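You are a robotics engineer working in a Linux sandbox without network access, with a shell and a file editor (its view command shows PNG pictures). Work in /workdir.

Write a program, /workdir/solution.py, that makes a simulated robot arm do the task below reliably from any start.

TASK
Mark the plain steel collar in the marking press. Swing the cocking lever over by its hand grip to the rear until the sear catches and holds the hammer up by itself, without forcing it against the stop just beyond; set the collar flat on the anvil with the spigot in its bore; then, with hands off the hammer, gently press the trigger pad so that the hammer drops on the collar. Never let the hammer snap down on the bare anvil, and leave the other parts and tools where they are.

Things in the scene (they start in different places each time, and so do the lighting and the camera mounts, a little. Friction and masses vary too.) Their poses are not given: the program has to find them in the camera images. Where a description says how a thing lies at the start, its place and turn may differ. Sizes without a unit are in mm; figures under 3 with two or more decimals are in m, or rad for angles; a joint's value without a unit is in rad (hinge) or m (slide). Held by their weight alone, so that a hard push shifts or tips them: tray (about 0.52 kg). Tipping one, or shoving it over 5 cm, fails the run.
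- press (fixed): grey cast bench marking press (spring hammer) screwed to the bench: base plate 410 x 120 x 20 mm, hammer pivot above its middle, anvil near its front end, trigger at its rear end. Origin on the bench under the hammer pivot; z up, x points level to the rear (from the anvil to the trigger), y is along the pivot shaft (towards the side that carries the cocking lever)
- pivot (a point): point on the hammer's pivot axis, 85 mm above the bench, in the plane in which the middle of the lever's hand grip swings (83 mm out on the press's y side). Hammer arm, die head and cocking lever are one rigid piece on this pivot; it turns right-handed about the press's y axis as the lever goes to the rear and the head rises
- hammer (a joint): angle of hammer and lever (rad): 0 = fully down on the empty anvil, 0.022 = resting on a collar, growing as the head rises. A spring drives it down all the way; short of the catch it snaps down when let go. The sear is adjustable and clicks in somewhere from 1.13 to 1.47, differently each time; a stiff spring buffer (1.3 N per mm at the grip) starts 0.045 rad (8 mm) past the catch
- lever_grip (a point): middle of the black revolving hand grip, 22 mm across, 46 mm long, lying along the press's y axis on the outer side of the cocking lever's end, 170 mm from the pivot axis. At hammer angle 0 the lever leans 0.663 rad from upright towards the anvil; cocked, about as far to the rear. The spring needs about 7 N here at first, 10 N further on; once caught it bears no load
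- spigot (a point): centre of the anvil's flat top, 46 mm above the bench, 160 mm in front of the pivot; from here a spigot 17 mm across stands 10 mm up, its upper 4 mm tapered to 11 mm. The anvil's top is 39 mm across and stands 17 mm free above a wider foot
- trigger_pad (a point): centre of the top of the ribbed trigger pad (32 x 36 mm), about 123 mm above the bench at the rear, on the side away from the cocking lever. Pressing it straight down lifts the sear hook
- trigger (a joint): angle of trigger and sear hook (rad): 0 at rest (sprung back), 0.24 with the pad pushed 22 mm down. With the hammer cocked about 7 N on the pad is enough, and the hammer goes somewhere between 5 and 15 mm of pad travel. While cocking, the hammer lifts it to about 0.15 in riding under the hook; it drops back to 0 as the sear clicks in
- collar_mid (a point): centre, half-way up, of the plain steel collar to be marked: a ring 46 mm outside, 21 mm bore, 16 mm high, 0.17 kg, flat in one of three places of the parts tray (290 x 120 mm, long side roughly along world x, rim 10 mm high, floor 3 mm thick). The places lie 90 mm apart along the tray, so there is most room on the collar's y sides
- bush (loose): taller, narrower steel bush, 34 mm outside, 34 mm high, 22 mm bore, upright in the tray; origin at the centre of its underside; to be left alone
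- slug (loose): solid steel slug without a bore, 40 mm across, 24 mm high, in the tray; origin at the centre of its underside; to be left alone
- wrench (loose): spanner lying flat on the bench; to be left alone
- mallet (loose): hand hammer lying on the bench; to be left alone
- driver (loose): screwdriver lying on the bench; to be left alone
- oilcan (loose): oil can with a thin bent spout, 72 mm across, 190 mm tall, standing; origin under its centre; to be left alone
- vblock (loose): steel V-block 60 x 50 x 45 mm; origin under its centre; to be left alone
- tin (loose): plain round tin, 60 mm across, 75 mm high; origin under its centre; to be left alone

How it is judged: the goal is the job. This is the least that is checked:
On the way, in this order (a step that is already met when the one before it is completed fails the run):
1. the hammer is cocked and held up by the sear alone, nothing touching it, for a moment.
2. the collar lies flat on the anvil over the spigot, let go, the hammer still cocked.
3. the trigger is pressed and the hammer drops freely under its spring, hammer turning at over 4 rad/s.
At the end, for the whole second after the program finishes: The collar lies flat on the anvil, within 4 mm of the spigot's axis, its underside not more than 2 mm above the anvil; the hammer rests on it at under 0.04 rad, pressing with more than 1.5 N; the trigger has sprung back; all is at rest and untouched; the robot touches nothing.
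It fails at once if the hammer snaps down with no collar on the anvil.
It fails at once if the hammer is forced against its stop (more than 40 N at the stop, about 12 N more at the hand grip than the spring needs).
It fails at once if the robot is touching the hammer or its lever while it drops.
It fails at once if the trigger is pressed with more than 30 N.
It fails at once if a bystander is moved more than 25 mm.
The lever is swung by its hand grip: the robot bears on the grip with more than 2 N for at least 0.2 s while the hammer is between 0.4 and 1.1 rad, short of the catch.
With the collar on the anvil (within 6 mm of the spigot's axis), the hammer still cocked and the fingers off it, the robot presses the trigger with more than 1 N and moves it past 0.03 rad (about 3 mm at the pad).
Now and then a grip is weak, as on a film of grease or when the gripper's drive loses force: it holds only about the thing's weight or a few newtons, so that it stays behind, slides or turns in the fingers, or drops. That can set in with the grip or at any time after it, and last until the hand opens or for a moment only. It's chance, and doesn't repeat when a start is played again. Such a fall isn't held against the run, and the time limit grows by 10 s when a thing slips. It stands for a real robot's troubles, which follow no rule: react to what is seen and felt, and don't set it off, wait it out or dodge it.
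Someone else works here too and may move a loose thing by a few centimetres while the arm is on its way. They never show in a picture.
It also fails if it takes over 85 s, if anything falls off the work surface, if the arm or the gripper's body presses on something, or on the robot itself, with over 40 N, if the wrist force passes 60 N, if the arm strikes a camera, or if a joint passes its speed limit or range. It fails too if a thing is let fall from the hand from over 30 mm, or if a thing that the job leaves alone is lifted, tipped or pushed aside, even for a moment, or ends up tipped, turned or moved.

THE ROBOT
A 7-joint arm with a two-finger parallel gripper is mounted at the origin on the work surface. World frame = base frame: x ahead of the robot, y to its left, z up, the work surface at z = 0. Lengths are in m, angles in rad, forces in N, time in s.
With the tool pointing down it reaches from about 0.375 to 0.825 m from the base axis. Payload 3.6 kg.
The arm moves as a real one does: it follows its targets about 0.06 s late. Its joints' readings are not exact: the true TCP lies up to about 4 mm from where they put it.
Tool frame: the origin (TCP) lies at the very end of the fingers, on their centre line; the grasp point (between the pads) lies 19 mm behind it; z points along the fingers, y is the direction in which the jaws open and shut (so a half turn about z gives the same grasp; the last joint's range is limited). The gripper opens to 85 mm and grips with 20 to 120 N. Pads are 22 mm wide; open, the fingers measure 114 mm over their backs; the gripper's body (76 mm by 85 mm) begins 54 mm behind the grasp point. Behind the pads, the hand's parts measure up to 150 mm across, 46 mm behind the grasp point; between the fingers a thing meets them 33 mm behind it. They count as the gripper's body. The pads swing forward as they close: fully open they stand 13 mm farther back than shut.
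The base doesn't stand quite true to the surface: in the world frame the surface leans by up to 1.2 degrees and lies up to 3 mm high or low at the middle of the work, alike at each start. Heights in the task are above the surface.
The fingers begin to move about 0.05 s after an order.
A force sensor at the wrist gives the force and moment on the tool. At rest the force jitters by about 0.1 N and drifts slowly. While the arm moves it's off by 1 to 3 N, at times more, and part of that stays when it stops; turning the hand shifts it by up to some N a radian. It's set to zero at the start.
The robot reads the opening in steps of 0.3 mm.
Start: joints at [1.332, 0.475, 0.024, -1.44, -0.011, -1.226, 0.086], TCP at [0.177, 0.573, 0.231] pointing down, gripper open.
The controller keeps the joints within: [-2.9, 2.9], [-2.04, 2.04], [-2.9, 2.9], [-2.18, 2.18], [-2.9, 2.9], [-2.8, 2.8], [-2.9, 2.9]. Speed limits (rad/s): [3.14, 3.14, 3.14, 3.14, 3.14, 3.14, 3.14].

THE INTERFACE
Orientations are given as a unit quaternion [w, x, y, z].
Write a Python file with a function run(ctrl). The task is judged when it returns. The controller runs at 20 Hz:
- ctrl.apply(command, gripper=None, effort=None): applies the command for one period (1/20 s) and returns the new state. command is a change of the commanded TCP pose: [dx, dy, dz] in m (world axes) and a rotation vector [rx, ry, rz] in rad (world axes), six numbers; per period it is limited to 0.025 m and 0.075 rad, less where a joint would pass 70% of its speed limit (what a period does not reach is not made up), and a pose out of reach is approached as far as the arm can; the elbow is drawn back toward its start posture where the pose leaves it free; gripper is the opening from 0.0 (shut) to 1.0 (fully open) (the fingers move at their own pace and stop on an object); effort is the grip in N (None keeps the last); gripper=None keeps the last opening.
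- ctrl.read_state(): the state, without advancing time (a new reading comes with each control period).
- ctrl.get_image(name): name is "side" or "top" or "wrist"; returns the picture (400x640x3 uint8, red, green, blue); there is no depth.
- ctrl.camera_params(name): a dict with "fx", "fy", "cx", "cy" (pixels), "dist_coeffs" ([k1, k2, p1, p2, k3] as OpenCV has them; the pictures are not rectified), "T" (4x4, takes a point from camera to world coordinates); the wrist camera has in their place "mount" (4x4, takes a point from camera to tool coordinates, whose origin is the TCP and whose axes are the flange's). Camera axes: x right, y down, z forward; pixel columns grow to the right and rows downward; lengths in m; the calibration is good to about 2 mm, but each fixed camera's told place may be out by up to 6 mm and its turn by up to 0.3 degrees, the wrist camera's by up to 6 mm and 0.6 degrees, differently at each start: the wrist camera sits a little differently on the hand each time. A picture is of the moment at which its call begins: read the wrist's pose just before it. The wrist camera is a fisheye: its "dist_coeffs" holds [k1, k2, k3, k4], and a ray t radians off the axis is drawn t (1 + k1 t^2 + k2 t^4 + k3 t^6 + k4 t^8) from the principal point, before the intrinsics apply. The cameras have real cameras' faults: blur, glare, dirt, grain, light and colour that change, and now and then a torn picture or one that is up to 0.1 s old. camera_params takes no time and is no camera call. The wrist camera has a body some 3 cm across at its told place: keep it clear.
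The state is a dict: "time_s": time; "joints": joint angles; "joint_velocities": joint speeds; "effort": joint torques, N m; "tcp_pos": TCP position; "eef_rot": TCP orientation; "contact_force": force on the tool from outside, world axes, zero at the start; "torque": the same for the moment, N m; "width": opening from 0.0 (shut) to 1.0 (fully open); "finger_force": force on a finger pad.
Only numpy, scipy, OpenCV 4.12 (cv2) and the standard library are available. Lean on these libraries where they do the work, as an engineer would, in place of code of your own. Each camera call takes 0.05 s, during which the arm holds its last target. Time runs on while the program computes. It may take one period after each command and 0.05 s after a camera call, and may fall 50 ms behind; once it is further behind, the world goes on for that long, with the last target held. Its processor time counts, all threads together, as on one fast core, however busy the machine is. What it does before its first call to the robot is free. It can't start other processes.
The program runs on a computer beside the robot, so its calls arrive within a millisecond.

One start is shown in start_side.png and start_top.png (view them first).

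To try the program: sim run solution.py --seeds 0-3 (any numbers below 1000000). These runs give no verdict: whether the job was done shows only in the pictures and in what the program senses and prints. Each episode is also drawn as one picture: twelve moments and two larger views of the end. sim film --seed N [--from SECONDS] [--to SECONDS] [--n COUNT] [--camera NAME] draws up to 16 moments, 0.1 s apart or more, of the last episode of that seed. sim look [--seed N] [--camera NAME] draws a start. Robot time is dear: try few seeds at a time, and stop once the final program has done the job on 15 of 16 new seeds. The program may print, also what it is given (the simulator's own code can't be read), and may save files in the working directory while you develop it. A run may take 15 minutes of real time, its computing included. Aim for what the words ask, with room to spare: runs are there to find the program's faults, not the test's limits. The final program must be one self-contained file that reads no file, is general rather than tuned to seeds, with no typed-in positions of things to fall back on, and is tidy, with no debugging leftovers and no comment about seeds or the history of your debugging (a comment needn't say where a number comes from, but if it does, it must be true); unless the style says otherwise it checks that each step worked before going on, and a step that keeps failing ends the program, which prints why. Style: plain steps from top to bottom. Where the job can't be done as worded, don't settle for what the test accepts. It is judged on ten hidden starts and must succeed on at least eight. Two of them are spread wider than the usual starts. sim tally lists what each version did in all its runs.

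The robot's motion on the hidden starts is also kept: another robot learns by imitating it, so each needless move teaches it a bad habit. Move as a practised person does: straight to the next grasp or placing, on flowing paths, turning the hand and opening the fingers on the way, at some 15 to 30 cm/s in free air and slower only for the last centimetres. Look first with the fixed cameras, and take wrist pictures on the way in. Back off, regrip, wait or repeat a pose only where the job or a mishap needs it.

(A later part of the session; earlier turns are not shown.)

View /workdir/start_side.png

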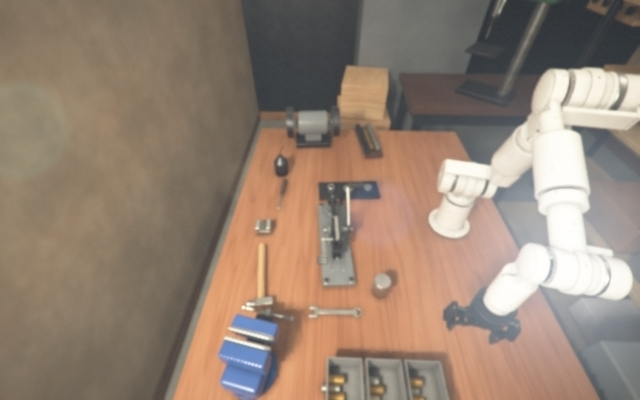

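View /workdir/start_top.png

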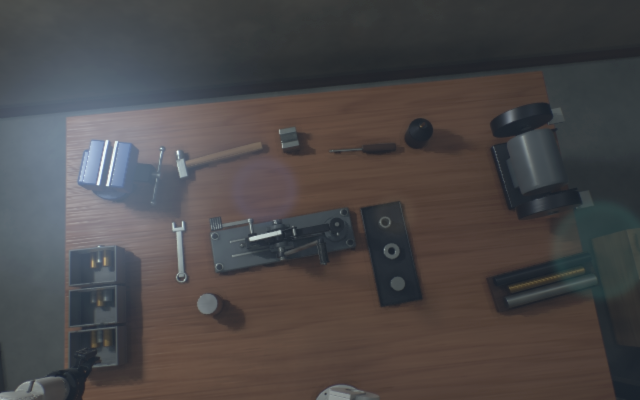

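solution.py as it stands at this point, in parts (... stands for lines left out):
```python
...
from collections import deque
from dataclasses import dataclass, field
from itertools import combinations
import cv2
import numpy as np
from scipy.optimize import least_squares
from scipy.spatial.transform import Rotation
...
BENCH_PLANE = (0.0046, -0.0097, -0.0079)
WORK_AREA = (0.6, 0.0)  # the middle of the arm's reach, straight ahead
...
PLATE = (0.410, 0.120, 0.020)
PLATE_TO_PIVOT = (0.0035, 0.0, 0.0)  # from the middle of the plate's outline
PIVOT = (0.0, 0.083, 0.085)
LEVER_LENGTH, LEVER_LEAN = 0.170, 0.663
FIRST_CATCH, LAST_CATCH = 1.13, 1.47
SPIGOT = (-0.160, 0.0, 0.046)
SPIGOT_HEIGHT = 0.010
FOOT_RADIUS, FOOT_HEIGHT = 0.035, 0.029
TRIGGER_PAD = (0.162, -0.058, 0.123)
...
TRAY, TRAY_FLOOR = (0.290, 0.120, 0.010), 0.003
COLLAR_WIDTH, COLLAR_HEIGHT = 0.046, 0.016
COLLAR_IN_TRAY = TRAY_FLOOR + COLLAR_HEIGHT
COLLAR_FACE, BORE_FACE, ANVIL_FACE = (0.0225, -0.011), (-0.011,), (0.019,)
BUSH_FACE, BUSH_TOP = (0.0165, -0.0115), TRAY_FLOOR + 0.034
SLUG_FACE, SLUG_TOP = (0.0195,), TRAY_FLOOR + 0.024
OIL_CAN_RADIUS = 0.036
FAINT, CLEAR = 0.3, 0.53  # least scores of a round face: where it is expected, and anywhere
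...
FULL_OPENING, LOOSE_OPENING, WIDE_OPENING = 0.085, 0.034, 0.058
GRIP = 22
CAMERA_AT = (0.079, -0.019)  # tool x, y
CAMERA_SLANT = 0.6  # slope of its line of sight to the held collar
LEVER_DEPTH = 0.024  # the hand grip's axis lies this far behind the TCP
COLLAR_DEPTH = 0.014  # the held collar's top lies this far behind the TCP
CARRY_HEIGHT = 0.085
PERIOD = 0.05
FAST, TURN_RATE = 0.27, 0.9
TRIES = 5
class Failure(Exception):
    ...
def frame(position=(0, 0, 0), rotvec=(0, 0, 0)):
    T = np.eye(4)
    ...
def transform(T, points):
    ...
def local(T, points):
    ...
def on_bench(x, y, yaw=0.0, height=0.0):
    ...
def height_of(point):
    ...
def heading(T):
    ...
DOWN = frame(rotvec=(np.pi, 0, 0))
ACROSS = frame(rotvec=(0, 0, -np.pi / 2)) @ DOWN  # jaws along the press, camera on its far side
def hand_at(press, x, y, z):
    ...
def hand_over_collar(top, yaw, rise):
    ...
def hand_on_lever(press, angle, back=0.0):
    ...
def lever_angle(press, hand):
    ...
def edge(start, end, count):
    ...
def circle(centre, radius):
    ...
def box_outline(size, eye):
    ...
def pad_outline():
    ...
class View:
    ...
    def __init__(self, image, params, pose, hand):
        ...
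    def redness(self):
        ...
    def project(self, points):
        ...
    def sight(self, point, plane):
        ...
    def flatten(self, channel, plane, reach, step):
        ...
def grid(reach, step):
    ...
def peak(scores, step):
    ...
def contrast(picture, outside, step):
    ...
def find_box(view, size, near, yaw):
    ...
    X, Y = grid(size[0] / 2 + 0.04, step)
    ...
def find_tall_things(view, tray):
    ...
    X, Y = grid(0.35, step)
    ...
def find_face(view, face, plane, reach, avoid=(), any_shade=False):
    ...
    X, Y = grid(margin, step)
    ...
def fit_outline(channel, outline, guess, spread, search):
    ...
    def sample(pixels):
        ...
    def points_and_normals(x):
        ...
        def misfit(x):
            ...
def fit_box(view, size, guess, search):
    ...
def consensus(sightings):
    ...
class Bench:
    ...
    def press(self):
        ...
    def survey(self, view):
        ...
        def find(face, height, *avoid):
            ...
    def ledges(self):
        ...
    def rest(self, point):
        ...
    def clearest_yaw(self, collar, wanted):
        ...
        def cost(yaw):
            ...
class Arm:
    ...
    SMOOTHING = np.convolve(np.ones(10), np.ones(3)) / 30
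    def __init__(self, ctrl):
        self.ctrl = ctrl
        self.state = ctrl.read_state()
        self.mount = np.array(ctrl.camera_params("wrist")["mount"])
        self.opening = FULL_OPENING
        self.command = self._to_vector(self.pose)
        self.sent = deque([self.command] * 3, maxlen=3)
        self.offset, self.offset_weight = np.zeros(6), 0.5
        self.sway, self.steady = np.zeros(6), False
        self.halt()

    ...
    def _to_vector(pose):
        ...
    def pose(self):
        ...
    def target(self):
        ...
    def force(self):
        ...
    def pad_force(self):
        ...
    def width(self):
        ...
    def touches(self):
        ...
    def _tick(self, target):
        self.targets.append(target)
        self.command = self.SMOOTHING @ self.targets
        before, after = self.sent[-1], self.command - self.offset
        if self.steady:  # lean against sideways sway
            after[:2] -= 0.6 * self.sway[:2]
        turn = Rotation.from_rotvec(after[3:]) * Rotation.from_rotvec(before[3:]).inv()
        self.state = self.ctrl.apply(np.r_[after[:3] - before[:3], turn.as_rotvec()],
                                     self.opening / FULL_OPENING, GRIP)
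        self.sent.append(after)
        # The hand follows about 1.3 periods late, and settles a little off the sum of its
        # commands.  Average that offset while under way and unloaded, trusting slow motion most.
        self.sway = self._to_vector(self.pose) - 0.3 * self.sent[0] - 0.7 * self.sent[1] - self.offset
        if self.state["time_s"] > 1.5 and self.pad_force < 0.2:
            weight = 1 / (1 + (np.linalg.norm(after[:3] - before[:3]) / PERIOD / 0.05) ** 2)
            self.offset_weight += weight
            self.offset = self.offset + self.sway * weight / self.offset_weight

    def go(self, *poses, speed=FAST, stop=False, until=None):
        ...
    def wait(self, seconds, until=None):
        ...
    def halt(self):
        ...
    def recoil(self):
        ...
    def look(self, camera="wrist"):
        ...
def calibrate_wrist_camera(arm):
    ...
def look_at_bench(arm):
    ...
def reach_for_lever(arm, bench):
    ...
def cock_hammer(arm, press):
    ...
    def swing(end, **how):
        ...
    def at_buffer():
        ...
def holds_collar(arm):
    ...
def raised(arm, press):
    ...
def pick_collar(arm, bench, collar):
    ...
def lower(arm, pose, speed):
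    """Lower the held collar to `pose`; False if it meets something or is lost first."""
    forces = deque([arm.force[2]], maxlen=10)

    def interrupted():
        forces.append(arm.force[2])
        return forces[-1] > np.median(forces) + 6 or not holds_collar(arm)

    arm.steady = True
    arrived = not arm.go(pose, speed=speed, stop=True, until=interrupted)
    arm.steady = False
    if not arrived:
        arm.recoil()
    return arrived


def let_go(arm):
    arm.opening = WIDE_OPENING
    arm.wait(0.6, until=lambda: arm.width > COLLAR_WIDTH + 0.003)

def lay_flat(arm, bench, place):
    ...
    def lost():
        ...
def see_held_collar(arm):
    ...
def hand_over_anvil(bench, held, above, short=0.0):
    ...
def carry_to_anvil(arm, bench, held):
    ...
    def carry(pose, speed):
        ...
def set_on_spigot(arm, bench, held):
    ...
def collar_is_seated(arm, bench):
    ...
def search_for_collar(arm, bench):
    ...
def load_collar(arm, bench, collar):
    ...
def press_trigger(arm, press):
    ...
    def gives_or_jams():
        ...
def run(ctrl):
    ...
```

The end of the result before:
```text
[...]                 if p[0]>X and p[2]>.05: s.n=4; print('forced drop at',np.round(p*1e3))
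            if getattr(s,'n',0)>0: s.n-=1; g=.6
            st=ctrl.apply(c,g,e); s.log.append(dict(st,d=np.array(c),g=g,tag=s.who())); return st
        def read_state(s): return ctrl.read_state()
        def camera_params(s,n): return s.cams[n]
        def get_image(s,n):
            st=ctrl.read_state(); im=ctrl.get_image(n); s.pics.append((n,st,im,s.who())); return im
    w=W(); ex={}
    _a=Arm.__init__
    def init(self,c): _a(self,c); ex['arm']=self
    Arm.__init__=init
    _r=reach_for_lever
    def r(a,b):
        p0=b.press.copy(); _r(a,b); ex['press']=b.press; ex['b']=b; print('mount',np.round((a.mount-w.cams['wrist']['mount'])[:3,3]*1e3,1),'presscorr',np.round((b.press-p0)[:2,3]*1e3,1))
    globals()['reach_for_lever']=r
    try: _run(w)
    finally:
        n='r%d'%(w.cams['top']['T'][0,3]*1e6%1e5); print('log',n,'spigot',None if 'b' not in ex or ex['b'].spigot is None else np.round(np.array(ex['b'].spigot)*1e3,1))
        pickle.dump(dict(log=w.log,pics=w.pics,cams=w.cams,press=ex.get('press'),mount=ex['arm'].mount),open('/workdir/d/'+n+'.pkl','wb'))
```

```bash
cd /workdir && cat -n solution.py | sed -n 700,900p; sim tally | tail -40; cat an.py
```

```text
   700	
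   701	def set_on_spigot(arm, bench, held):
   702	    """Lower the collar over the spigot and let go; if it lands on the tip, feel round for the bore.
   703	
   704	    False if the bore is not found and the collar is still in the hand.
   705	    """
   706	    aim, gripped = np.array(bench.spigot), held
   707	    for nudge in [0, 0, *circle(0, 0.004)[:30:5]]:
   708	        bench.spigot = aim + nudge
   709	        if held is not gripped:
   710	            arm.go(hand_over_anvil(bench, held, SPIGOT_HEIGHT + 0.004), speed=0.04, stop=True)
   711	        if not lower(arm, hand_over_anvil(bench, held, 0.0007), 0.03) and holds_collar(arm):
   712	            seen = see_held_collar(arm)
   713	            # To the slanting camera, a collar that has slid down the pads shows shifted along x.
   714	            slid = 0 if seen is None else (seen[0] - gripped[0]) / CAMERA_SLANT
   715	            held = gripped + (0, 0, slid)
   716	            if local(bench.press, transform(arm.pose, held))[2] > SPIGOT[2] + COLLAR_HEIGHT + 0.006:
   717	                arm.go(frame((0, 0, 0.004)) @ arm.target, speed=0.04)
   718	                continue
   719	        if holds_collar(arm):
   720	            bench.spigot = (*local(bench.press, transform(arm.pose, held))[:2], SPIGOT[2])
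   721	        let_go(arm)
   722	        return True
   723	    bench.spigot = aim
   724	    return False
   725	
   726	
   727	def collar_is_seated(arm, bench):
   728	    """Draw the open hand up from the anvil and see that the collar's bore is round the spigot."""
   729	    anvil = bench.press @ frame(bench.spigot)
   730	    arm.go(hand_at(bench.press, *bench.spigot[:2], 0.075), speed=0.12)
   731	    for _ in range(TRIES):
   732	        view = arm.look()
   733	        bore_score, bore = find_face(view, BORE_FACE, anvil @ frame((0, 0, COLLAR_HEIGHT)), 0.01)
   734	        bare_score, _ = find_face(view, ANVIL_FACE, anvil, 0.005)
   735	        if bore_score > max(FAINT, bare_score + 0.1) and np.hypot(*local(anvil, bore)[:2]) < 0.0045:
   736	            return True
   737	        arm.wait(0.1)
   738	    return False
   739	
   740	
   741	def search_for_collar(arm, bench):
   742	    """Find a collar that has slipped or been moved; returns the centre of its top."""
   743	    near = arm.pose[:3, 3]
   744	    arm.opening = WIDE_OPENING
   745	    arm.go(raised(arm, bench.press), speed=0.15, stop=True)
   746	    x, y, _ = local(bench.press, near)
   747	    for lookout in (None, (-0.06, 0.04, 0.13), (-0.06, 0.14, 0.2), (-0.06, -0.02, 0.24)):
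   748	        if lookout:
   749	            arm.go(hand_at(bench.press, min(x, SPIGOT[0] + lookout[0]), y + lookout[1], lookout[2]), stop=True)
   750	        view = arm.look()
   751	        top = bench.survey(view)
   752	        if top is None:
   753	            bare_score, anvil = find_face(view, ANVIL_FACE, bench.press @ frame(bench.spigot), 0.005)
   754	            avoid = [*bench.parts.values(), *([anvil] if bare_score > FAINT else [])]
   755	            score, top = max((find_face(view, COLLAR_FACE, on_bench(*near[:2], height=height), 0.16, avoid)
   756	                              for height in np.arange(COLLAR_HEIGHT, 0.08, 0.012)), key=lambda found: found[0])
   757	            if score < (FAINT + CLEAR) / 2:
   758	                continue
   759	        for _ in range(3):  # slide along the line of sight to where it can lie
   760	            plane = on_bench(*top[:2], height=bench.rest(top)[0])
   761	            top = transform(plane, view.sight(top, plane))
   762	        return top
   763	    raise Failure("the collar is nowhere to be seen")
   764	
   765	
   766	def load_collar(arm, bench, collar):
   767	    """Get the collar from the tray onto the anvil, fetching it again after a mishap."""
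   768	    arm.go(hand_at(bench.press, -0.15, 0.09, 0.26))  # past the raised hammer
   769	    home, askew = collar, False
   770	    for attempt in range(TRIES + 1):
   771	        if attempt:
   772	            print("The collar is not on the anvil yet; looking for it again.")
   773	            collar = search_for_collar(arm, bench)
   774	            askew = bench.rest(collar)[1]
   775	        if not pick_collar(arm, bench, collar):
   776	            continue
   777	        if askew:
   778	            lay_flat(arm, bench, home)
   779	            continue
   780	        held = see_held_collar(arm)
   781	        if held is None:  # then go by where the hand was aimed
   782	            held = np.array([0, 0, -COLLAR_DEPTH])
   783	        if not carry_to_anvil(arm, bench, held):
   784	            continue
   785	        if not set_on_spigot(arm, bench, held):
   786	            lay_flat(arm, bench, home)
   787	        elif collar_is_seated(arm, bench):
   788	            return
   789	    raise Failure("the collar does not get onto the anvil")
   790	
   791	
   792	def press_trigger(arm, press):
   793	    """Go round the raised hammer and press the pad until the sear is felt to let go."""
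   794	    x, y, z = TRIGGER_PAD
   795	    pushes = []
   796	
   797	    def gives_or_jams():
   798	        pushes.append(arm.pad_force)
   799	        return pushes[-1] > 18 or (max(pushes) > 4 and pushes[-1] < 0.5 * max(pushes))
   800	
   801	    arm.go(hand_at(press, SPIGOT[0] - 0.02, -0.045, 0.11), speed=0.2)
   802	    arm.opening = 0
   803	    arm.go(hand_at(press, SPIGOT[0] + 0.02, -0.095, 0.15), hand_at(press, 0.06, -0.095, 0.165),
   804	           hand_at(press, x, y, z + 0.035))
   805	    for _ in range(TRIES):
   806	        pushes.clear()
   807	        arm.go(hand_at(press, x, y, z + 0.008), speed=0.08)
   808	        gave = arm.go(hand_at(press, x, y, z - 0.018), speed=0.03, stop=True, until=gives_or_jams)
   809	        fired = max(pushes) <= 18 and (gave or pushes[-1] > 1)  # at full travel the sear is clear too
   810	        arm.halt()
   811	        arm.go(hand_at(press, x, y, z + 0.03), speed=0.12, stop=True)
   812	        if fired:
   813	            return
   814	    raise Failure("the trigger does not release the hammer")
   815	
   816	
   817	def run(ctrl):
   818	    arm = Arm(ctrl)
   819	    try:
   820	        calibrate_wrist_camera(arm)
   821	        bench, collar = look_at_bench(arm)
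   822	        reach_for_lever(arm, bench)
   823	        cock_hammer(arm, bench.press)
   824	        load_collar(arm, bench, collar)
   825	        press_trigger(arm, bench.press)
   826	        print("The collar is marked.")
   827	    except Failure as why:
   828	        print("Stopped:", why)
version 1, probe0.py: 8 runs, on seeds 0-7; peak wrist force 0 N, highest fall 0 mm, largest shift of a thing to be left alone 0 mm
version 2, probe1.py: 1 runs, on seeds 3; peak wrist force 3 N, highest fall 0 mm, largest shift of a thing to be left alone 0 mm
version 3, probe2.py: 1 runs, on seeds 3; peak wrist force 17 N, highest fall 0 mm, largest shift of a thing to be left alone 0 mm
version 4, probe3.py: 1 runs, on seeds 3; peak wrist force 15 N, highest fall 0 mm, largest shift of a thing to be left alone 0 mm
version 5, probe3.py: 1 runs, on seeds 3; peak wrist force 15 N, highest fall 0 mm, largest shift of a thing to be left alone 0 mm
version 6, dev.py: 2 runs, on seeds 3,6; peak wrist force 15 N, highest fall 0 mm, largest shift of a thing to be left alone 0 mm
version 7, dev.py: 6 runs, on seeds 0-2,4-5,105; peak wrist force 17 N, highest fall 0 mm, largest shift of a thing to be left alone 0 mm
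version 8, dev.py: 6 runs, on seeds 0-2,4-5,105; peak wrist force 18 N, highest fall 61 mm, largest shift of a thing to be left alone 4 mm
version 9, dev.py: 8 runs, on seeds 200-207; peak wrist force 18 N, highest fall 4 mm, largest shift of a thing to be left alone 0 mm
version 10, dev.py: 4 runs, on seeds 1,202-204; peak wrist force 16 N, highest fall 0 mm, largest shift of a thing to be left alone 0 mm
version 11, dev.py: 3 runs, on seeds 200-201,205; peak wrist force 21 N, highest fall 0 mm, largest shift of a thing to be left alone 0 mm
The program as it stands hasn't run.
import pickle,cv2,numpy as np,solution as S,glob,sys
from lib1 import toolT
np.set_printoptions(precision=1,suppress=True,linewidth=220)
for n in sys.argv[1:]:
    o=pickle.load(open('d/%s.pkl'%n,'rb')); print(n); an=o['press']@S.frame(S.SPIGOT); first=True
    for w in o['pics']:
        if w[0]!='wrist': continue
        T=toolT(w[1]); V=S.View(w[2],o['cams'][w[0]],T@o['mount'],T)
        if w[3]=='reach_for_lever':
            f,q=S.fit_box(V,S.PLATE,np.r_[o['press'][:2,3],S.heading(o['press'])],14); print('  plate',(f-np.r_[o['press'][:2,3],S.heading(o['press'])])*1e3,round(q,2),end='')
        if w[3]=='place_collar':
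            if first: s,p=S.find_face(V,S.COLLAR_FACE,T@S.frame((0,0,-.014)),.012); print('\n  held',round(s,2),S.local(T,p)*1e3); first=False
            else: s,p=S.find_face(V,S.ANVIL_FACE,an,.012); print('  anvil',(S.local(an,T[:3,3])*1e3).round(),round(s,2),S.local(an,p)[:2]*1e3)
        if w[3]=='collar_is_seated': s,p=S.find_face(V,S.BORE_FACE,an@S.frame((0,0,.016)),.01); print('  bore',round(s,2),S.local(an,p)[:2]*1e3)
    L=[l for l in o['log'] if l['tag']=='place_collar']; F=np.array([l['contact_force'] for l in L[-24:]]); print('  final',S.local(an,L[-1]['tcp_pos'])*1e3,'dF',np.abs(F-np.median(F,0)).max(0))
    L=[l for l in o['log'] if l['tag']=='press_trigger' and l['finger_force']>0]
    if L: print('  trig',S.local(o['press'],L[0]['tcp_pos'])*1e3,np.array([2*l['finger_force'] for l in L]))
    L=[2*l['finger_force'] for l in o['log'] if l['tag']=='cock_hammer']; print('  cock',np.array(L[-42:]))
```

```bash
cd /workdir && python - <<'E'
s=open('solution.py').read()
s=s.replace("        self.sway, self.steady = np.zeros(6), False\n","")
s=s.replace("""        if self.steady:  # lean against sideways sway
            after[:2] -= 0.6 * self.sway[:2]
""","")
s=s.replace("""        self.sway = self._to_vector(self.pose) - 0.3 * self.sent[0] - 0.7 * self.sent[1] - self.offset
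        if self.state["time_s"] > 1.5 and self.pad_force < 0.2:
""","""        if self.state["time_s"] > 1.5 and self.pad_force < 0.2:
            offset = self._to_vector(self.pose) - 0.3 * self.sent[0] - 0.7 * self.sent[1]
""")
s=s.replace("self.offset = self.offset + self.sway * weight / self.offset_weight","self.offset = self.offset + (offset - self.offset) * weight / self.offset_weight")
s=s.replace("""    arm.steady = True
    arrived = not arm.go(pose, speed=speed, stop=True, until=interrupted)
    arm.steady = False
    if not arrived:
        arm.recoil()
    return arrived
""","""    if arm.go(pose, speed=speed, stop=True, until=interrupted):
        arm.recoil()
        return False
    return True
""")
open('solution.py','w').write(s)
E
grep -n "sway\|steady" solution.py
sed -i 's/d=.0065/d=.0105/' wrapbias.py
cat solution.py wrapbias.py > dev.py; sim run dev.py --seeds 200,201
```

```text
394:    length of half a second cancels the arm's sway.
seed 200: ran (31.4 s, 0.15 s of it while the program computed)
  peaks (forces smoothed over 0.04 s; joint_speed as a share of its limit): {'wrist_N': 18.02, 'joint_speed': 0.37}
  printed:
    mount [ 1.5  1.8 -3.6] presscorr [ 9.  11.2]
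    bias [-0.0064  0.0083  0.    ] [-0.16167756  0.00288293  0.046     ]
    The collar is marked.
    log r95828 spigot [-163.5    5.7   46. ]
seed 201: ran (45.74 s, 0.29 s of it while the program computed)
  peaks (forces smoothed over 0.04 s; joint_speed as a share of its limit): {'wrist_N': 17.96, 'joint_speed': 0.37}
  printed:
    mount [ 3.9  1.8 -3.4] presscorr [ 1.1 -0.9]
    bias [-0.0023  0.0103  0.    ] [-0.15776184 -0.00114008  0.046     ]
    The collar is not on the anvil yet; looking for it again.
    The collar is not on the anvil yet; looking for it again.
    bias [0.0078 0.007  0.    ] [-0.15801152 -0.00078325  0.046     ]
    The collar is marked.
    log r88407 spigot [-155.9    1.8   46. ]
seed 200 drawn, picture: /workdir/pics/film_43_200.png
seed 201 drawn, picture: /workdir/pics/film_43_201.png
2 run
```

View /workdir/pics/film_43_201.png

```bash
cd /workdir && cat lg.py; python lg.py r88407 14 34 4; python lg.py r95828 14 28 4; sim tally | tail -3
```

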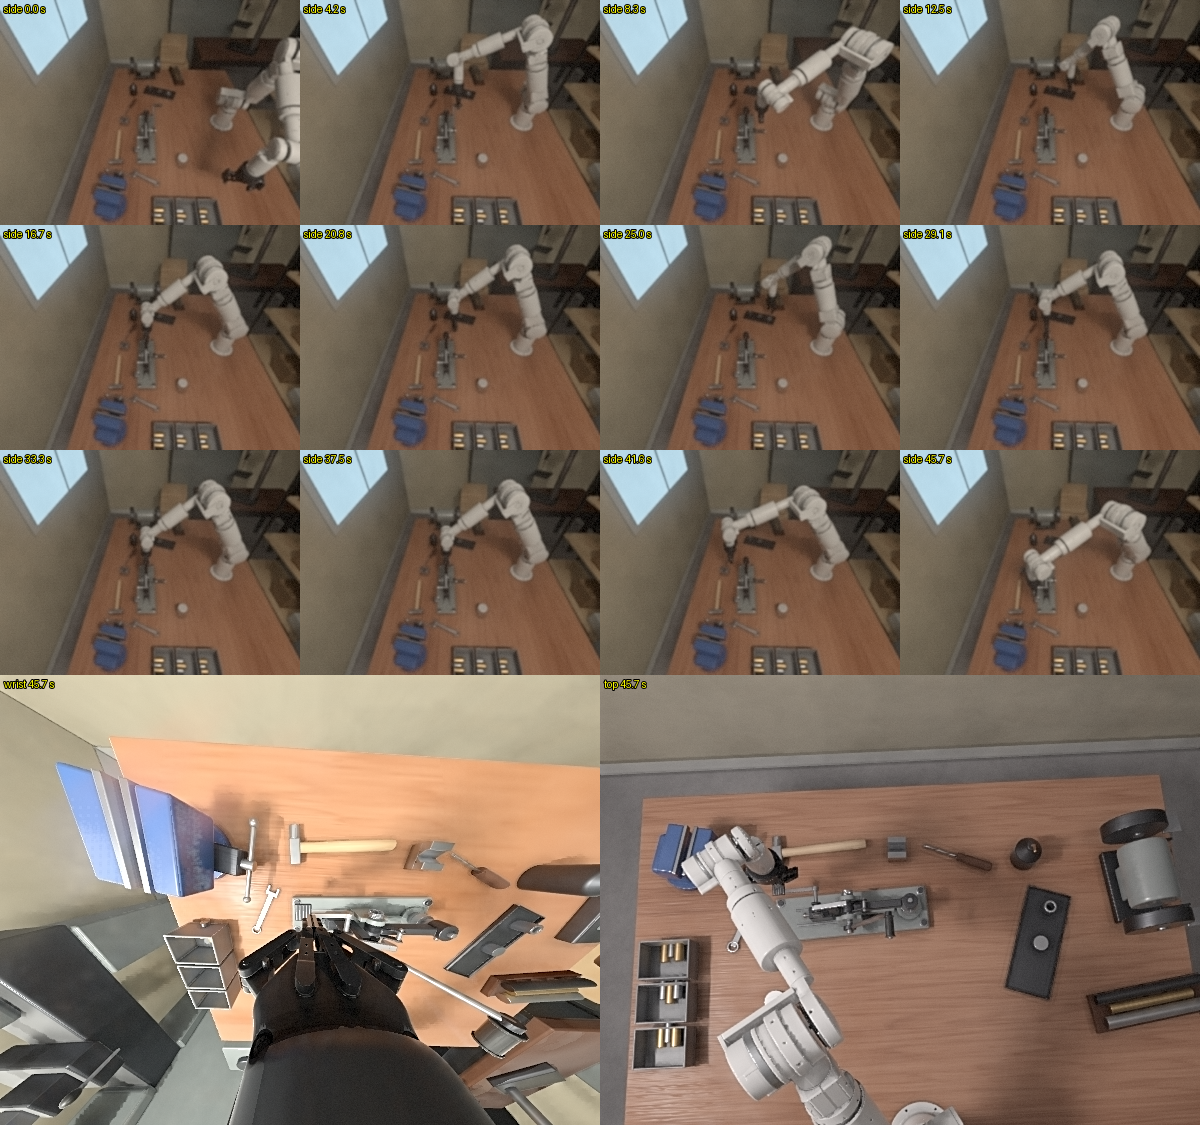

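```text
import pickle,sys,numpy as np
import solution as S
np.set_printoptions(precision=1,suppress=True,linewidth=200)
o=pickle.load(open('d/%s.pkl'%sys.argv[1],'rb')); a,b=map(float,sys.argv[2:4]); L=o['log']
for l0,l in list(zip(L,L[1:]))[::int(sys.argv[4]) if len(sys.argv)>4 else 1]:
    if a<=l['time_s']<=b: print('%.2f'%l['time_s'],l['tag'][:8],S.local(o['press'],l['tcp_pos'])*1e3,'v%.0f'%(np.linalg.norm(l['tcp_pos']-l0['tcp_pos'])/(l['time_s']-l0['time_s'])*1e3),l['contact_force'],'%.1f w%.1f'%(2*l['finger_force'],l['width']*85))
14.24 place_co [-230.8    0.7   87.5] v102 [ 1.  -3.8 -1. ] 45.6 w45.1
14.54 place_co [-206.8   -2.6   85.2] v51 [ 1.  -0.8 -1. ] 45.6 w45.1
14.79 place_co [-195.3   -1.9   82.2] v54 [ 1.2 -1.2 -1.7] 45.6 w45.1
14.99 place_co [-177.5   -2.1   78.8] v84 [ 0.8 -0.8 -0.9] 45.6 w45.1
15.19 place_co [-163.8   -2.1   74.6] v65 [ 1.1 -0.6 -1.2] 45.6 w45.1
15.39 place_co [-158.4   -1.4   69.6] v26 [ 1.5 -0.7 -0.9] 45.6 w45.1
15.59 place_co [-158.7    0.7   64.4] v29 [ 1.8 -0.7 -1. ] 45.6 w45.1
15.79 place_co [-160.3    3.4   59.1] v31 [ 0.9 -0.5 -1.1] 45.6 w45.1
15.99 place_co [-159.8    3.9   55. ] v25 [5.6 0.9 3.9] 46.4 w45.1
16.19 place_co [-158.4    4.4   52.3] v13 [ 8.4 -0.2  6. ] 47.1 w45.1
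16.39 place_co [-158.5    4.2   51.5] v2 [9.6 0.2 9. ] 47.5 w45.1
16.59 collar_i [-158.5    9.6   49. ] v56 [ 1.1 -0.3 -0.2] 0.0 w57.4
16.84 collar_i [-160.8   10.9   49.2] v15 [ 1.2 -0.3 -1. ] 0.0 w57.9
17.14 collar_i [-161.1    6.5   63.3] v48 [ 1.4 -0.4 -0.5] 0.0 w57.9
17.44 collar_i [-158.1    4.8   73.7] v30 [ 0.8 -0.1 -0.2] 0.0 w57.9
17.64 search_f [-157.5    4.9   76.4] v13 [ 1.4 -1.   0. ] 0.0 w57.9
17.84 search_f [-157.3    4.8   80.4] v20 [ 1.4 -0.4  0.2] 0.0 w57.9
18.04 search_f [-158.9    4.8   84.4] v21 [ 1.  -0.5 -0.2] 0.0 w57.9
18.44 pick_col [-159.8    4.8   85.5] v3 [ 1.1 -0.6 -0.1] 0.0 w57.9
18.74 pick_col [-158.9    1.6   87.2] v7 [ 0.9 -0.2  0.4] 0.0 w57.9
18.99 pick_col [-158.1   -1.2   81.1] v44 [ 1.6 -0.7  0.6] 0.0 w57.9
19.19 pick_col [-157.6   -4.8   71.7] v51 [ 0.5 -0.7  0. ] 0.0 w57.9
19.39 pick_col [-157.6   -5.4   61.1] v51 [ 1.2 -0.6 -0.2] 0.0 w57.9
19.59 pick_col [-157.6   -4.2   55. ] v22 [ 1.4 -0.2  0.1] 0.0 w57.9
19.79 pick_col [-157.6   -3.8   53.2] v2 [ 1.2 -0.7  0.5] 0.0 w57.9
19.99 lay_flat [-157.7   -3.7   53.4] v3 [ 1.4 -0.3 10.6] 44.4 w44.5
20.19 lay_flat [-158.2   -1.7   56.1] v47 [ 4.7 -0.6 -2.7] 45.6 w44.3
20.39 lay_flat [-169.8    6.6   71.4] v165 [ 1.5 -1.2 -0.8] 45.5 w44.3
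20.59 lay_flat [-202.9   28.8   82.9] v241 [ 3.2 -0.  -0. ] 45.5 w44.3
20.79 lay_flat [-247.2   59.1   84.2] v275 [ 2.3 -0.4 -0.7] 45.5 w44.3
20.99 lay_flat [-293.8   90.4   84.3] v285 [ 0.8  0.2 -3.4] 45.5 w44.3
21.19 lay_flat [-339.3  121.8   84.3] v267 [ 1.6  0.  -0.2] 45.5 w44.3
21.39 lay_flat [-383.4  152.8   84.4] v269 [ 2.4 -1.6 -1.7] 45.5 w44.3
21.59 lay_flat [-426.1  182.7   83.8] v245 [-0.4  0.2 -1.8] 45.5 w44.3
21.79 lay_flat [-455.7  202.3   79.7] v142 [ 0.5 -0.3 -1.7] 45.5 w44.3
21.99 lay_flat [-465.7  208.8   64.3] v99 [ 1.5  0.  -1.2] 45.5 w44.3
22.19 lay_flat [-466.   209.5   45.3] v85 [ 0.2 -0.1 -1.3] 45.5 w44.3
22.39 lay_flat [-465.2  209.    32.6] v52 [ 0.5  0.5 -1.8] 45.5 w44.3
22.59 lay_flat [-465.   208.7   25.3] v30 [ 0.5  0.2 -1.3] 45.5 w44.3
22.79 lay_flat [-464.9  208.6   19.4] v30 [ 0.4  0.2 -1. ] 45.5 w44.3
22.99 lay_flat [-464.8  208.6   13.5] v27 [ 0.7 -0.2 -1.3] 45.5 w44.3
23.19 lay_flat [-464.8  208.7   10.6] v2 [ 0.8  1.4 10.4] 47.5 w44.3
23.39 search_f [-463.9  210.    10.5] v13 [ 0.7  0.3 -0.4] 0.0 w57.9
23.59 search_f [-463.6  210.5   20.4] v85 [ 1.1  0.6 -1. ] 0.0 w57.9
23.79 search_f [-464.7  208.9   44.2] v138 [ 0.3  0.1 -0.1] 0.0 w57.9
23.99 search_f [-465.   208.5   69.4] v106 [ 0.1 -0.1 -0.7] 0.0 w57.9
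24.19 search_f [-464.9  208.5   82.7] v44 [0.4 0.3 0. ] 0.0 w57.9
24.44 pick_col [-464.8  208.6   85.1] v1 [ 0.6  0.1 -0.2] 0.0 w57.9
24.64 pick_col [-465.2  208.6   86.1] v8 [0.4 0.1 0.4] 0.0 w57.9
24.84 pick_col [-465.8  208.7   87.4] v4 [1.4 0.5 0.4] 0.0 w57.9
25.04 pick_col [-466.3  209.6   87.4] v6 [1.2 0.1 0.3] 0.0 w57.9
25.24 pick_col [-466.9  210.5   87. ] v7 [1.5 0.2 1. ] 0.0 w57.9
25.49 pick_col [-467.1  211.4   80.8] v41 [ 0.1 -0.5  0.3] 0.0 w57.9
25.74 pick_col [-468.6  210.    66.2] v95 [ 2.3 -0.5  0.1] 0.0 w57.9
26.04 pick_col [-467.7  211.4   44.7] v60 [ 0.4 -0.2  1.6] 0.0 w57.9
26.24 pick_col [-468.3  210.9   29.7] v74 [ 0.7  0.3 -0.1] 0.0 w57.9
26.44 pick_col [-468.3  211.1   16.8] v58 [ 1.8 -0.8  0.9] 0.0 w57.9
26.64 pick_col [-468.1  211.     8.7] v31 [ 1.  -0.5  0. ] 0.0 w57.9
26.84 pick_col [-468.   210.9    5.1] v10 [ 1.5 -0.8  0.1] 0.0 w57.9
27.04 pick_col [-468.1  211.     4.6] v2 [ 1.5 -0.5  0.2] 0.0 w52.3
27.29 place_co [-468.3  210.9    4.8] v2 [ 1.8 -0.2  4.4] 44.3 w45.1
27.49 place_co [-466.   213.8   16.9] v105 [ 1.3  0.3 -2.3] 45.5 w45.1
27.69 place_co [-466.7  210.8   47.1] v166 [ 0.1 -1.7 -2.2] 45.5 w45.1
27.89 place_co [-453.3  197.7   73.6] v172 [ 1.4 -0.2 -0.4] 45.6 w45.1
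28.09 place_co [-424.4  170.2   84.7] v249 [ 0.4 -1.2 -1.4] 45.5 w45.1
28.29 place_co [-384.7  131.9   88.3] v277 [ 1.  -0.4 -2.6] 45.5 w45.1
28.49 place_co [-344.7   94.2   89. ] v275 [ 1.5 -0.3 -1.9] 45.5 w45.1
28.69 place_co [-304.8   56.5   89.6] v274 [ 1.3 -0.3 -2.2] 45.5 w45.1
28.89 place_co [-266.9   24.2   89.8] v227 [ 2.2 -0.8 -0.9] 45.5 w45.1
29.14 place_co [-234.7    6.4   88.2] v74 [ 1.3 -1.5 -1.3] 45.5 w45.1
29.39 place_co [-218.3    3.5   86.5] v104 [ 1.2 -0.7 -1.1] 45.6 w45.1
29.64 place_co [-204.3    1.4   83.5] v28 [ 1.4 -0.6 -1. ] 45.6 w45.1
29.89 place_co [-186.8   -0.2   80.1] v88 [ 1.8 -0.3 -1.5] 45.7 w45.1
30.09 place_co [-170.9   -2.1   76.2] v74 [ 1.1 -0.2 -1.6] 45.7 w45.1
30.29 place_co [-159.4   -1.7   71.6] v55 [ 1.  -0.6 -2.4] 45.7 w45.1
30.49 place_co [-156.8   -0.6   66.5] v27 [ 1.6 -0.4 -1.1] 45.7 w45.1
30.69 place_co [-156.7    1.1   61.1] v28 [ 1.3 -0.4 -1.8] 45.7 w45.1
30.89 place_co [-156.7    2.9   55.8] v31 [ 1.8 -1.6 -0.3] 45.8 w45.1
31.14 place_co [-156.4    2.2   53.2] v5 [ 6.6 -4.7  4.6] 46.6 w45.1
31.34 place_co [-156.5    2.8   53.3] v4 [ 9.6 -5.2  4.3] 46.5 w45.1
31.54 place_co [-156.1    3.9   55.1] v13 [ 8.  -4.5  2.5] 46.3 w45.1
31.74 place_co [-152.1    5.9   57.1] v47 [ 1.5 -2.7  6. ] 46.7 w45.1
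31.94 place_co [-150.1    6.1   58.3] v8 [ 1.2 -0.9 -1.6] 45.7 w45.1
32.14 place_co [-149.9    5.9   59.1] v2 [ 1.5 -0.6 -1.4] 45.7 w45.1
32.34 place_co [-149.7    5.    58.3] v8 [ 1.4 -0.7 -1.5] 45.7 w45.1
32.59 place_co [-149.6    4.6   57.5] v9 [3.1 0.1 2. ] 46.1 w45.1
32.79 place_co [-149.9    6.4   57.6] v9 [ 2.  -0.6  1.5] 46.1 w45.1
32.99 place_co [-149.6    7.2   59.1] v14 [ 1.1 -0.7 -1.9] 45.7 w45.1
33.19 place_co [-147.9    5.9   61.6] v13 [ 1.5 -0.6 -1.4] 45.7 w45.1
33.39 place_co [-147.     5.5   62. ] v2 [ 1.2 -0.5 -1.5] 45.7 w45.1
33.59 place_co [-146.7    5.1   61.9] v9 [ 1.1 -0.3 -1.7] 45.7 w45.1
33.79 place_co [-146.3    2.6   60.4] v24 [ 1.2  0.1 -0.5] 45.7 w45.1
14.00 place_co [-201.7    2.9   82.5] v48 [-0.5 -0.3 -2.4] 46.2 w44.3
14.20 place_co [-185.7    2.9   79.7] v86 [-0.2 -0.3 -1.8] 46.2 w44.3
14.40 place_co [-172.2    2.2   77.4] v58 [-0.  -0.3 -2.3] 46.2 w44.3
14.60 place_co [-164.     2.4   72.8] v46 [ 0.1  0.7 -2. ] 46.2 w44.3
14.80 place_co [-161.3    4.1   66.3] v33 [-0.1  0.3 -1.7] 46.2 w44.3
15.00 place_co [-163.3    6.3   60.5] v35 [-0.2  0.7 -1.7] 46.2 w44.3
15.25 place_co [-167.4    7.7   56.8] v8 [-0.5  1.1 11.9] 47.9 w44.3
15.45 place_co [-167.4    7.6   56.9] v2 [-0.1  1.3  9.9] 47.6 w44.3
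15.65 place_co [-167.6    8.3   57.5] v14 [0.6 0.  3.3] 46.6 w44.3
15.85 place_co [-169.5   11.1   59.1] v20 [-0.1  0.3 -2.6] 45.8 w44.3
16.05 place_co [-169.7   11.1   60.5] v5 [-0.   0.6 -1.9] 45.8 w44.3
16.25 place_co [-169.4   11.5   60.3] v5 [-0.2  0.2 -1.9] 45.8 w44.3
16.45 place_co [-168.7   10.2   58.6] v21 [-0.1 -0.2 -2.1] 45.8 w44.3
16.70 place_co [-168.6   11.2   57.3] v14 [0.4 0.2 4.1] 46.2 w44.3
16.90 place_co [-167.5   12.5   57.6] v12 [-0.1  0.1  0.4] 45.6 w44.3
17.10 place_co [-165.4   12.5   58.9] v14 [ 0.  -0.1 -2. ] 45.4 w44.3
17.30 place_co [-164.    11.5   60.1] v5 [-0.4  0.1 -2.2] 45.4 w44.3
17.50 place_co [-164.    11.2   60.3] v1 [-0.4  0.3 -2.2] 45.4 w44.3
17.70 place_co [-163.8   10.    60.3] v12 [ 0.1 -0.3 -1.8] 45.4 w44.3
17.90 place_co [-163.7    8.3   57.2] v31 [-0.6 -0.4  2.3] 46.2 w44.3
18.15 place_co [-163.3   10.6   56. ] v38 [-0.5  0.2  3.7] 47.1 w44.3
18.35 place_co [-164.1   11.6   56.9] v13 [-0.1  0.5 -2.1] 46.0 w44.3
18.55 place_co [-165.2   13.    58.6] v11 [-0.5 -0.4 -2.2] 46.0 w44.3
18.75 place_co [-165.6   14.5   59.1] v6 [-0.2  0.4 -2.1] 46.0 w44.3
18.95 place_co [-165.6   14.5   59. ] v2 [ 0.1  0.  -2. ] 46.0 w44.3
19.15 place_co [-165.9   13.8   58.6] v5 [-0.4  0.3 -2.1] 46.0 w44.3
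19.35 place_co [-166.1   13.9   55.6] v17 [ 0.1  0.5 11. ] 48.1 w44.3
19.60 place_co [-166.4   15.4   55.1] v8 [0.3 0.4 0.7] 45.1 w44.0
19.80 place_co [-167.7   16.6   57. ] v21 [-0.4  0.1 -2.3] 45.3 w44.0
20.00 place_co [-169.2   15.2   60.8] v18 [-0.4  0.6 -2. ] 45.3 w44.0
20.20 place_co [-170.2   14.8   62.1] v3 [-0.2 -0.1 -2.1] 45.3 w44.0
20.40 place_co [-170.2   14.8   62.2] v0 [-0.1  0.2 -2.1] 45.3 w44.0
20.60 place_co [-169.9   13.1   62.1] v14 [-0.2  0.1 -1.6] 45.3 w44.0
20.80 place_co [-169.9   12.5   56.8] v40 [-0.2 -0.1 -1.9] 45.3 w44.0
21.05 place_co [-169.9   13.7   55.1] v13 [-0.   0.9  5.9] 47.0 w44.0
21.25 place_co [-170.    15.4   55.2] v8 [0.  0.8 1.2] 46.0 w44.0
21.45 place_co [-171.6   13.7   58.8] v28 [-0.5  0.5 -2. ] 45.3 w44.0
21.65 place_co [-172.2   11.7   61.6] v9 [-0.1  0.3 -1.9] 45.3 w44.0
21.85 place_co [-172.2   11.5   62. ] v0 [-0.2  0.3 -2.4] 45.3 w44.0
22.05 place_co [-172.1   10.6   62. ] v13 [-0.2  0.7 -2.3] 45.3 w44.0
22.25 place_co [-172.1    8.7   58.8] v32 [ 0.3  0.1 -1.6] 45.3 w44.0
22.50 place_co [-172.3   11.    55.8] v8 [0.3 0.5 3.4] 46.4 w44.0
22.70 place_co [-172.2   11.9   55.8] v3 [-0.1 -0.3  2.6] 46.3 w44.0
22.90 place_co [-171.6   10.7   58.4] v26 [-0.3 -0.1 -2.4] 45.3 w44.0
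23.10 place_co [-171.4    8.4   61.5] v13 [-0.2  0.  -2.2] 45.4 w44.0
23.30 place_co [-171.4    8.    62. ] v1 [-0.5  0.2 -2.3] 45.3 w44.0
23.50 place_co [-171.     7.6   62. ] v7 [-0.6  0.5 -1.9] 45.3 w44.0
23.70 place_co [-170.6    5.2   60.4] v24 [-0.2  0.4 -1.6] 45.4 w44.0
23.95 place_co [-170.4    7.4   55.7] v6 [-3.9  1.8 16.2] 48.9 w44.0
24.15 place_co [-170.2    9.    56. ] v4 [0.1 0.6 3.2] 46.4 w44.0
24.35 place_co [-169.     9.6   57.8] v17 [-0.2  0.3 -2.2] 45.3 w44.0
24.55 place_co [-167.4    8.1   61.2] v17 [-0.1 -0.  -2.4] 45.4 w44.0
24.75 place_co [-166.7    7.5   62. ] v2 [-0.   0.2 -2.4] 45.4 w44.0
24.95 place_co [-166.7    7.4   62.1] v1 [-0.6 -0.  -2.6] 45.4 w44.0
25.15 place_co [-166.7    5.1   61.5] v16 [ 0.1  0.2 -1.9] 45.4 w44.0
25.35 place_co [-166.5    5.    55.1] v38 [-0.4 -0.  -1.9] 45.3 w44.0
25.55 place_co [-164.2    5.5   50.6] v24 [ 0.4 -0.2 -0.1] 45.8 w44.0
25.75 place_co [-164.     5.4   50.1] v1 [1.4 0.6 5.6] 46.6 w44.0
25.95 collar_i [-165.1    6.9   49.1] v12 [0.2 0.5 0.1] 0.0 w57.9
26.20 press_tr [-168.4   10.5   51.6] v46 [-1.1  0.5 -1.6] 0.0 w57.9
26.40 press_tr [-167.7   -1.    70.9] v138 [-1.4  0.8 -1.1] 0.0 w57.9
26.60 press_tr [-170.7  -24.5   98. ] v216 [0.4 1.3 0.1] 0.0 w37.3
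26.80 press_tr [-165.2  -57.5  124.4] v215 [-1.  -0.4 -0.7] 0.0 w7.5
27.00 press_tr [-137.9  -83.6  145.1] v229 [-0.4  0.1 -1.5] 0.0 w0.0
27.20 press_tr [-92.6 -95.1 156.8] v250 [-0.   0.7  0.5] 0.0 w0.0
27.40 press_tr [-39.7 -96.2 161.5] v269 [-1.5  0.8 -0.5] 0.0 w0.0
27.60 press_tr [ 13.3 -95.6 165.1] v264 [ 0.9 -1.2 -1.5] 0.0 w0.0
27.80 press_tr [ 65.1 -89.1 166.3] v261 [ 0.7 -0.7 -0.8] 0.0 w0.0
28.00 press_tr [114.8 -75.5 164.5] v252 [0.3 2.  0.2] 0.0 w0.0
version 11, dev.py: 3 runs, on seeds 200-201,205; peak wrist force 21 N, highest fall 0 mm, largest shift of a thing to be left alone 0 mm
version 12, dev.py: 2 runs, on seeds 200-201; peak wrist force 18 N, highest fall 1 mm, largest shift of a thing to be left alone 0 mm
The program as it stands hasn't run.
```

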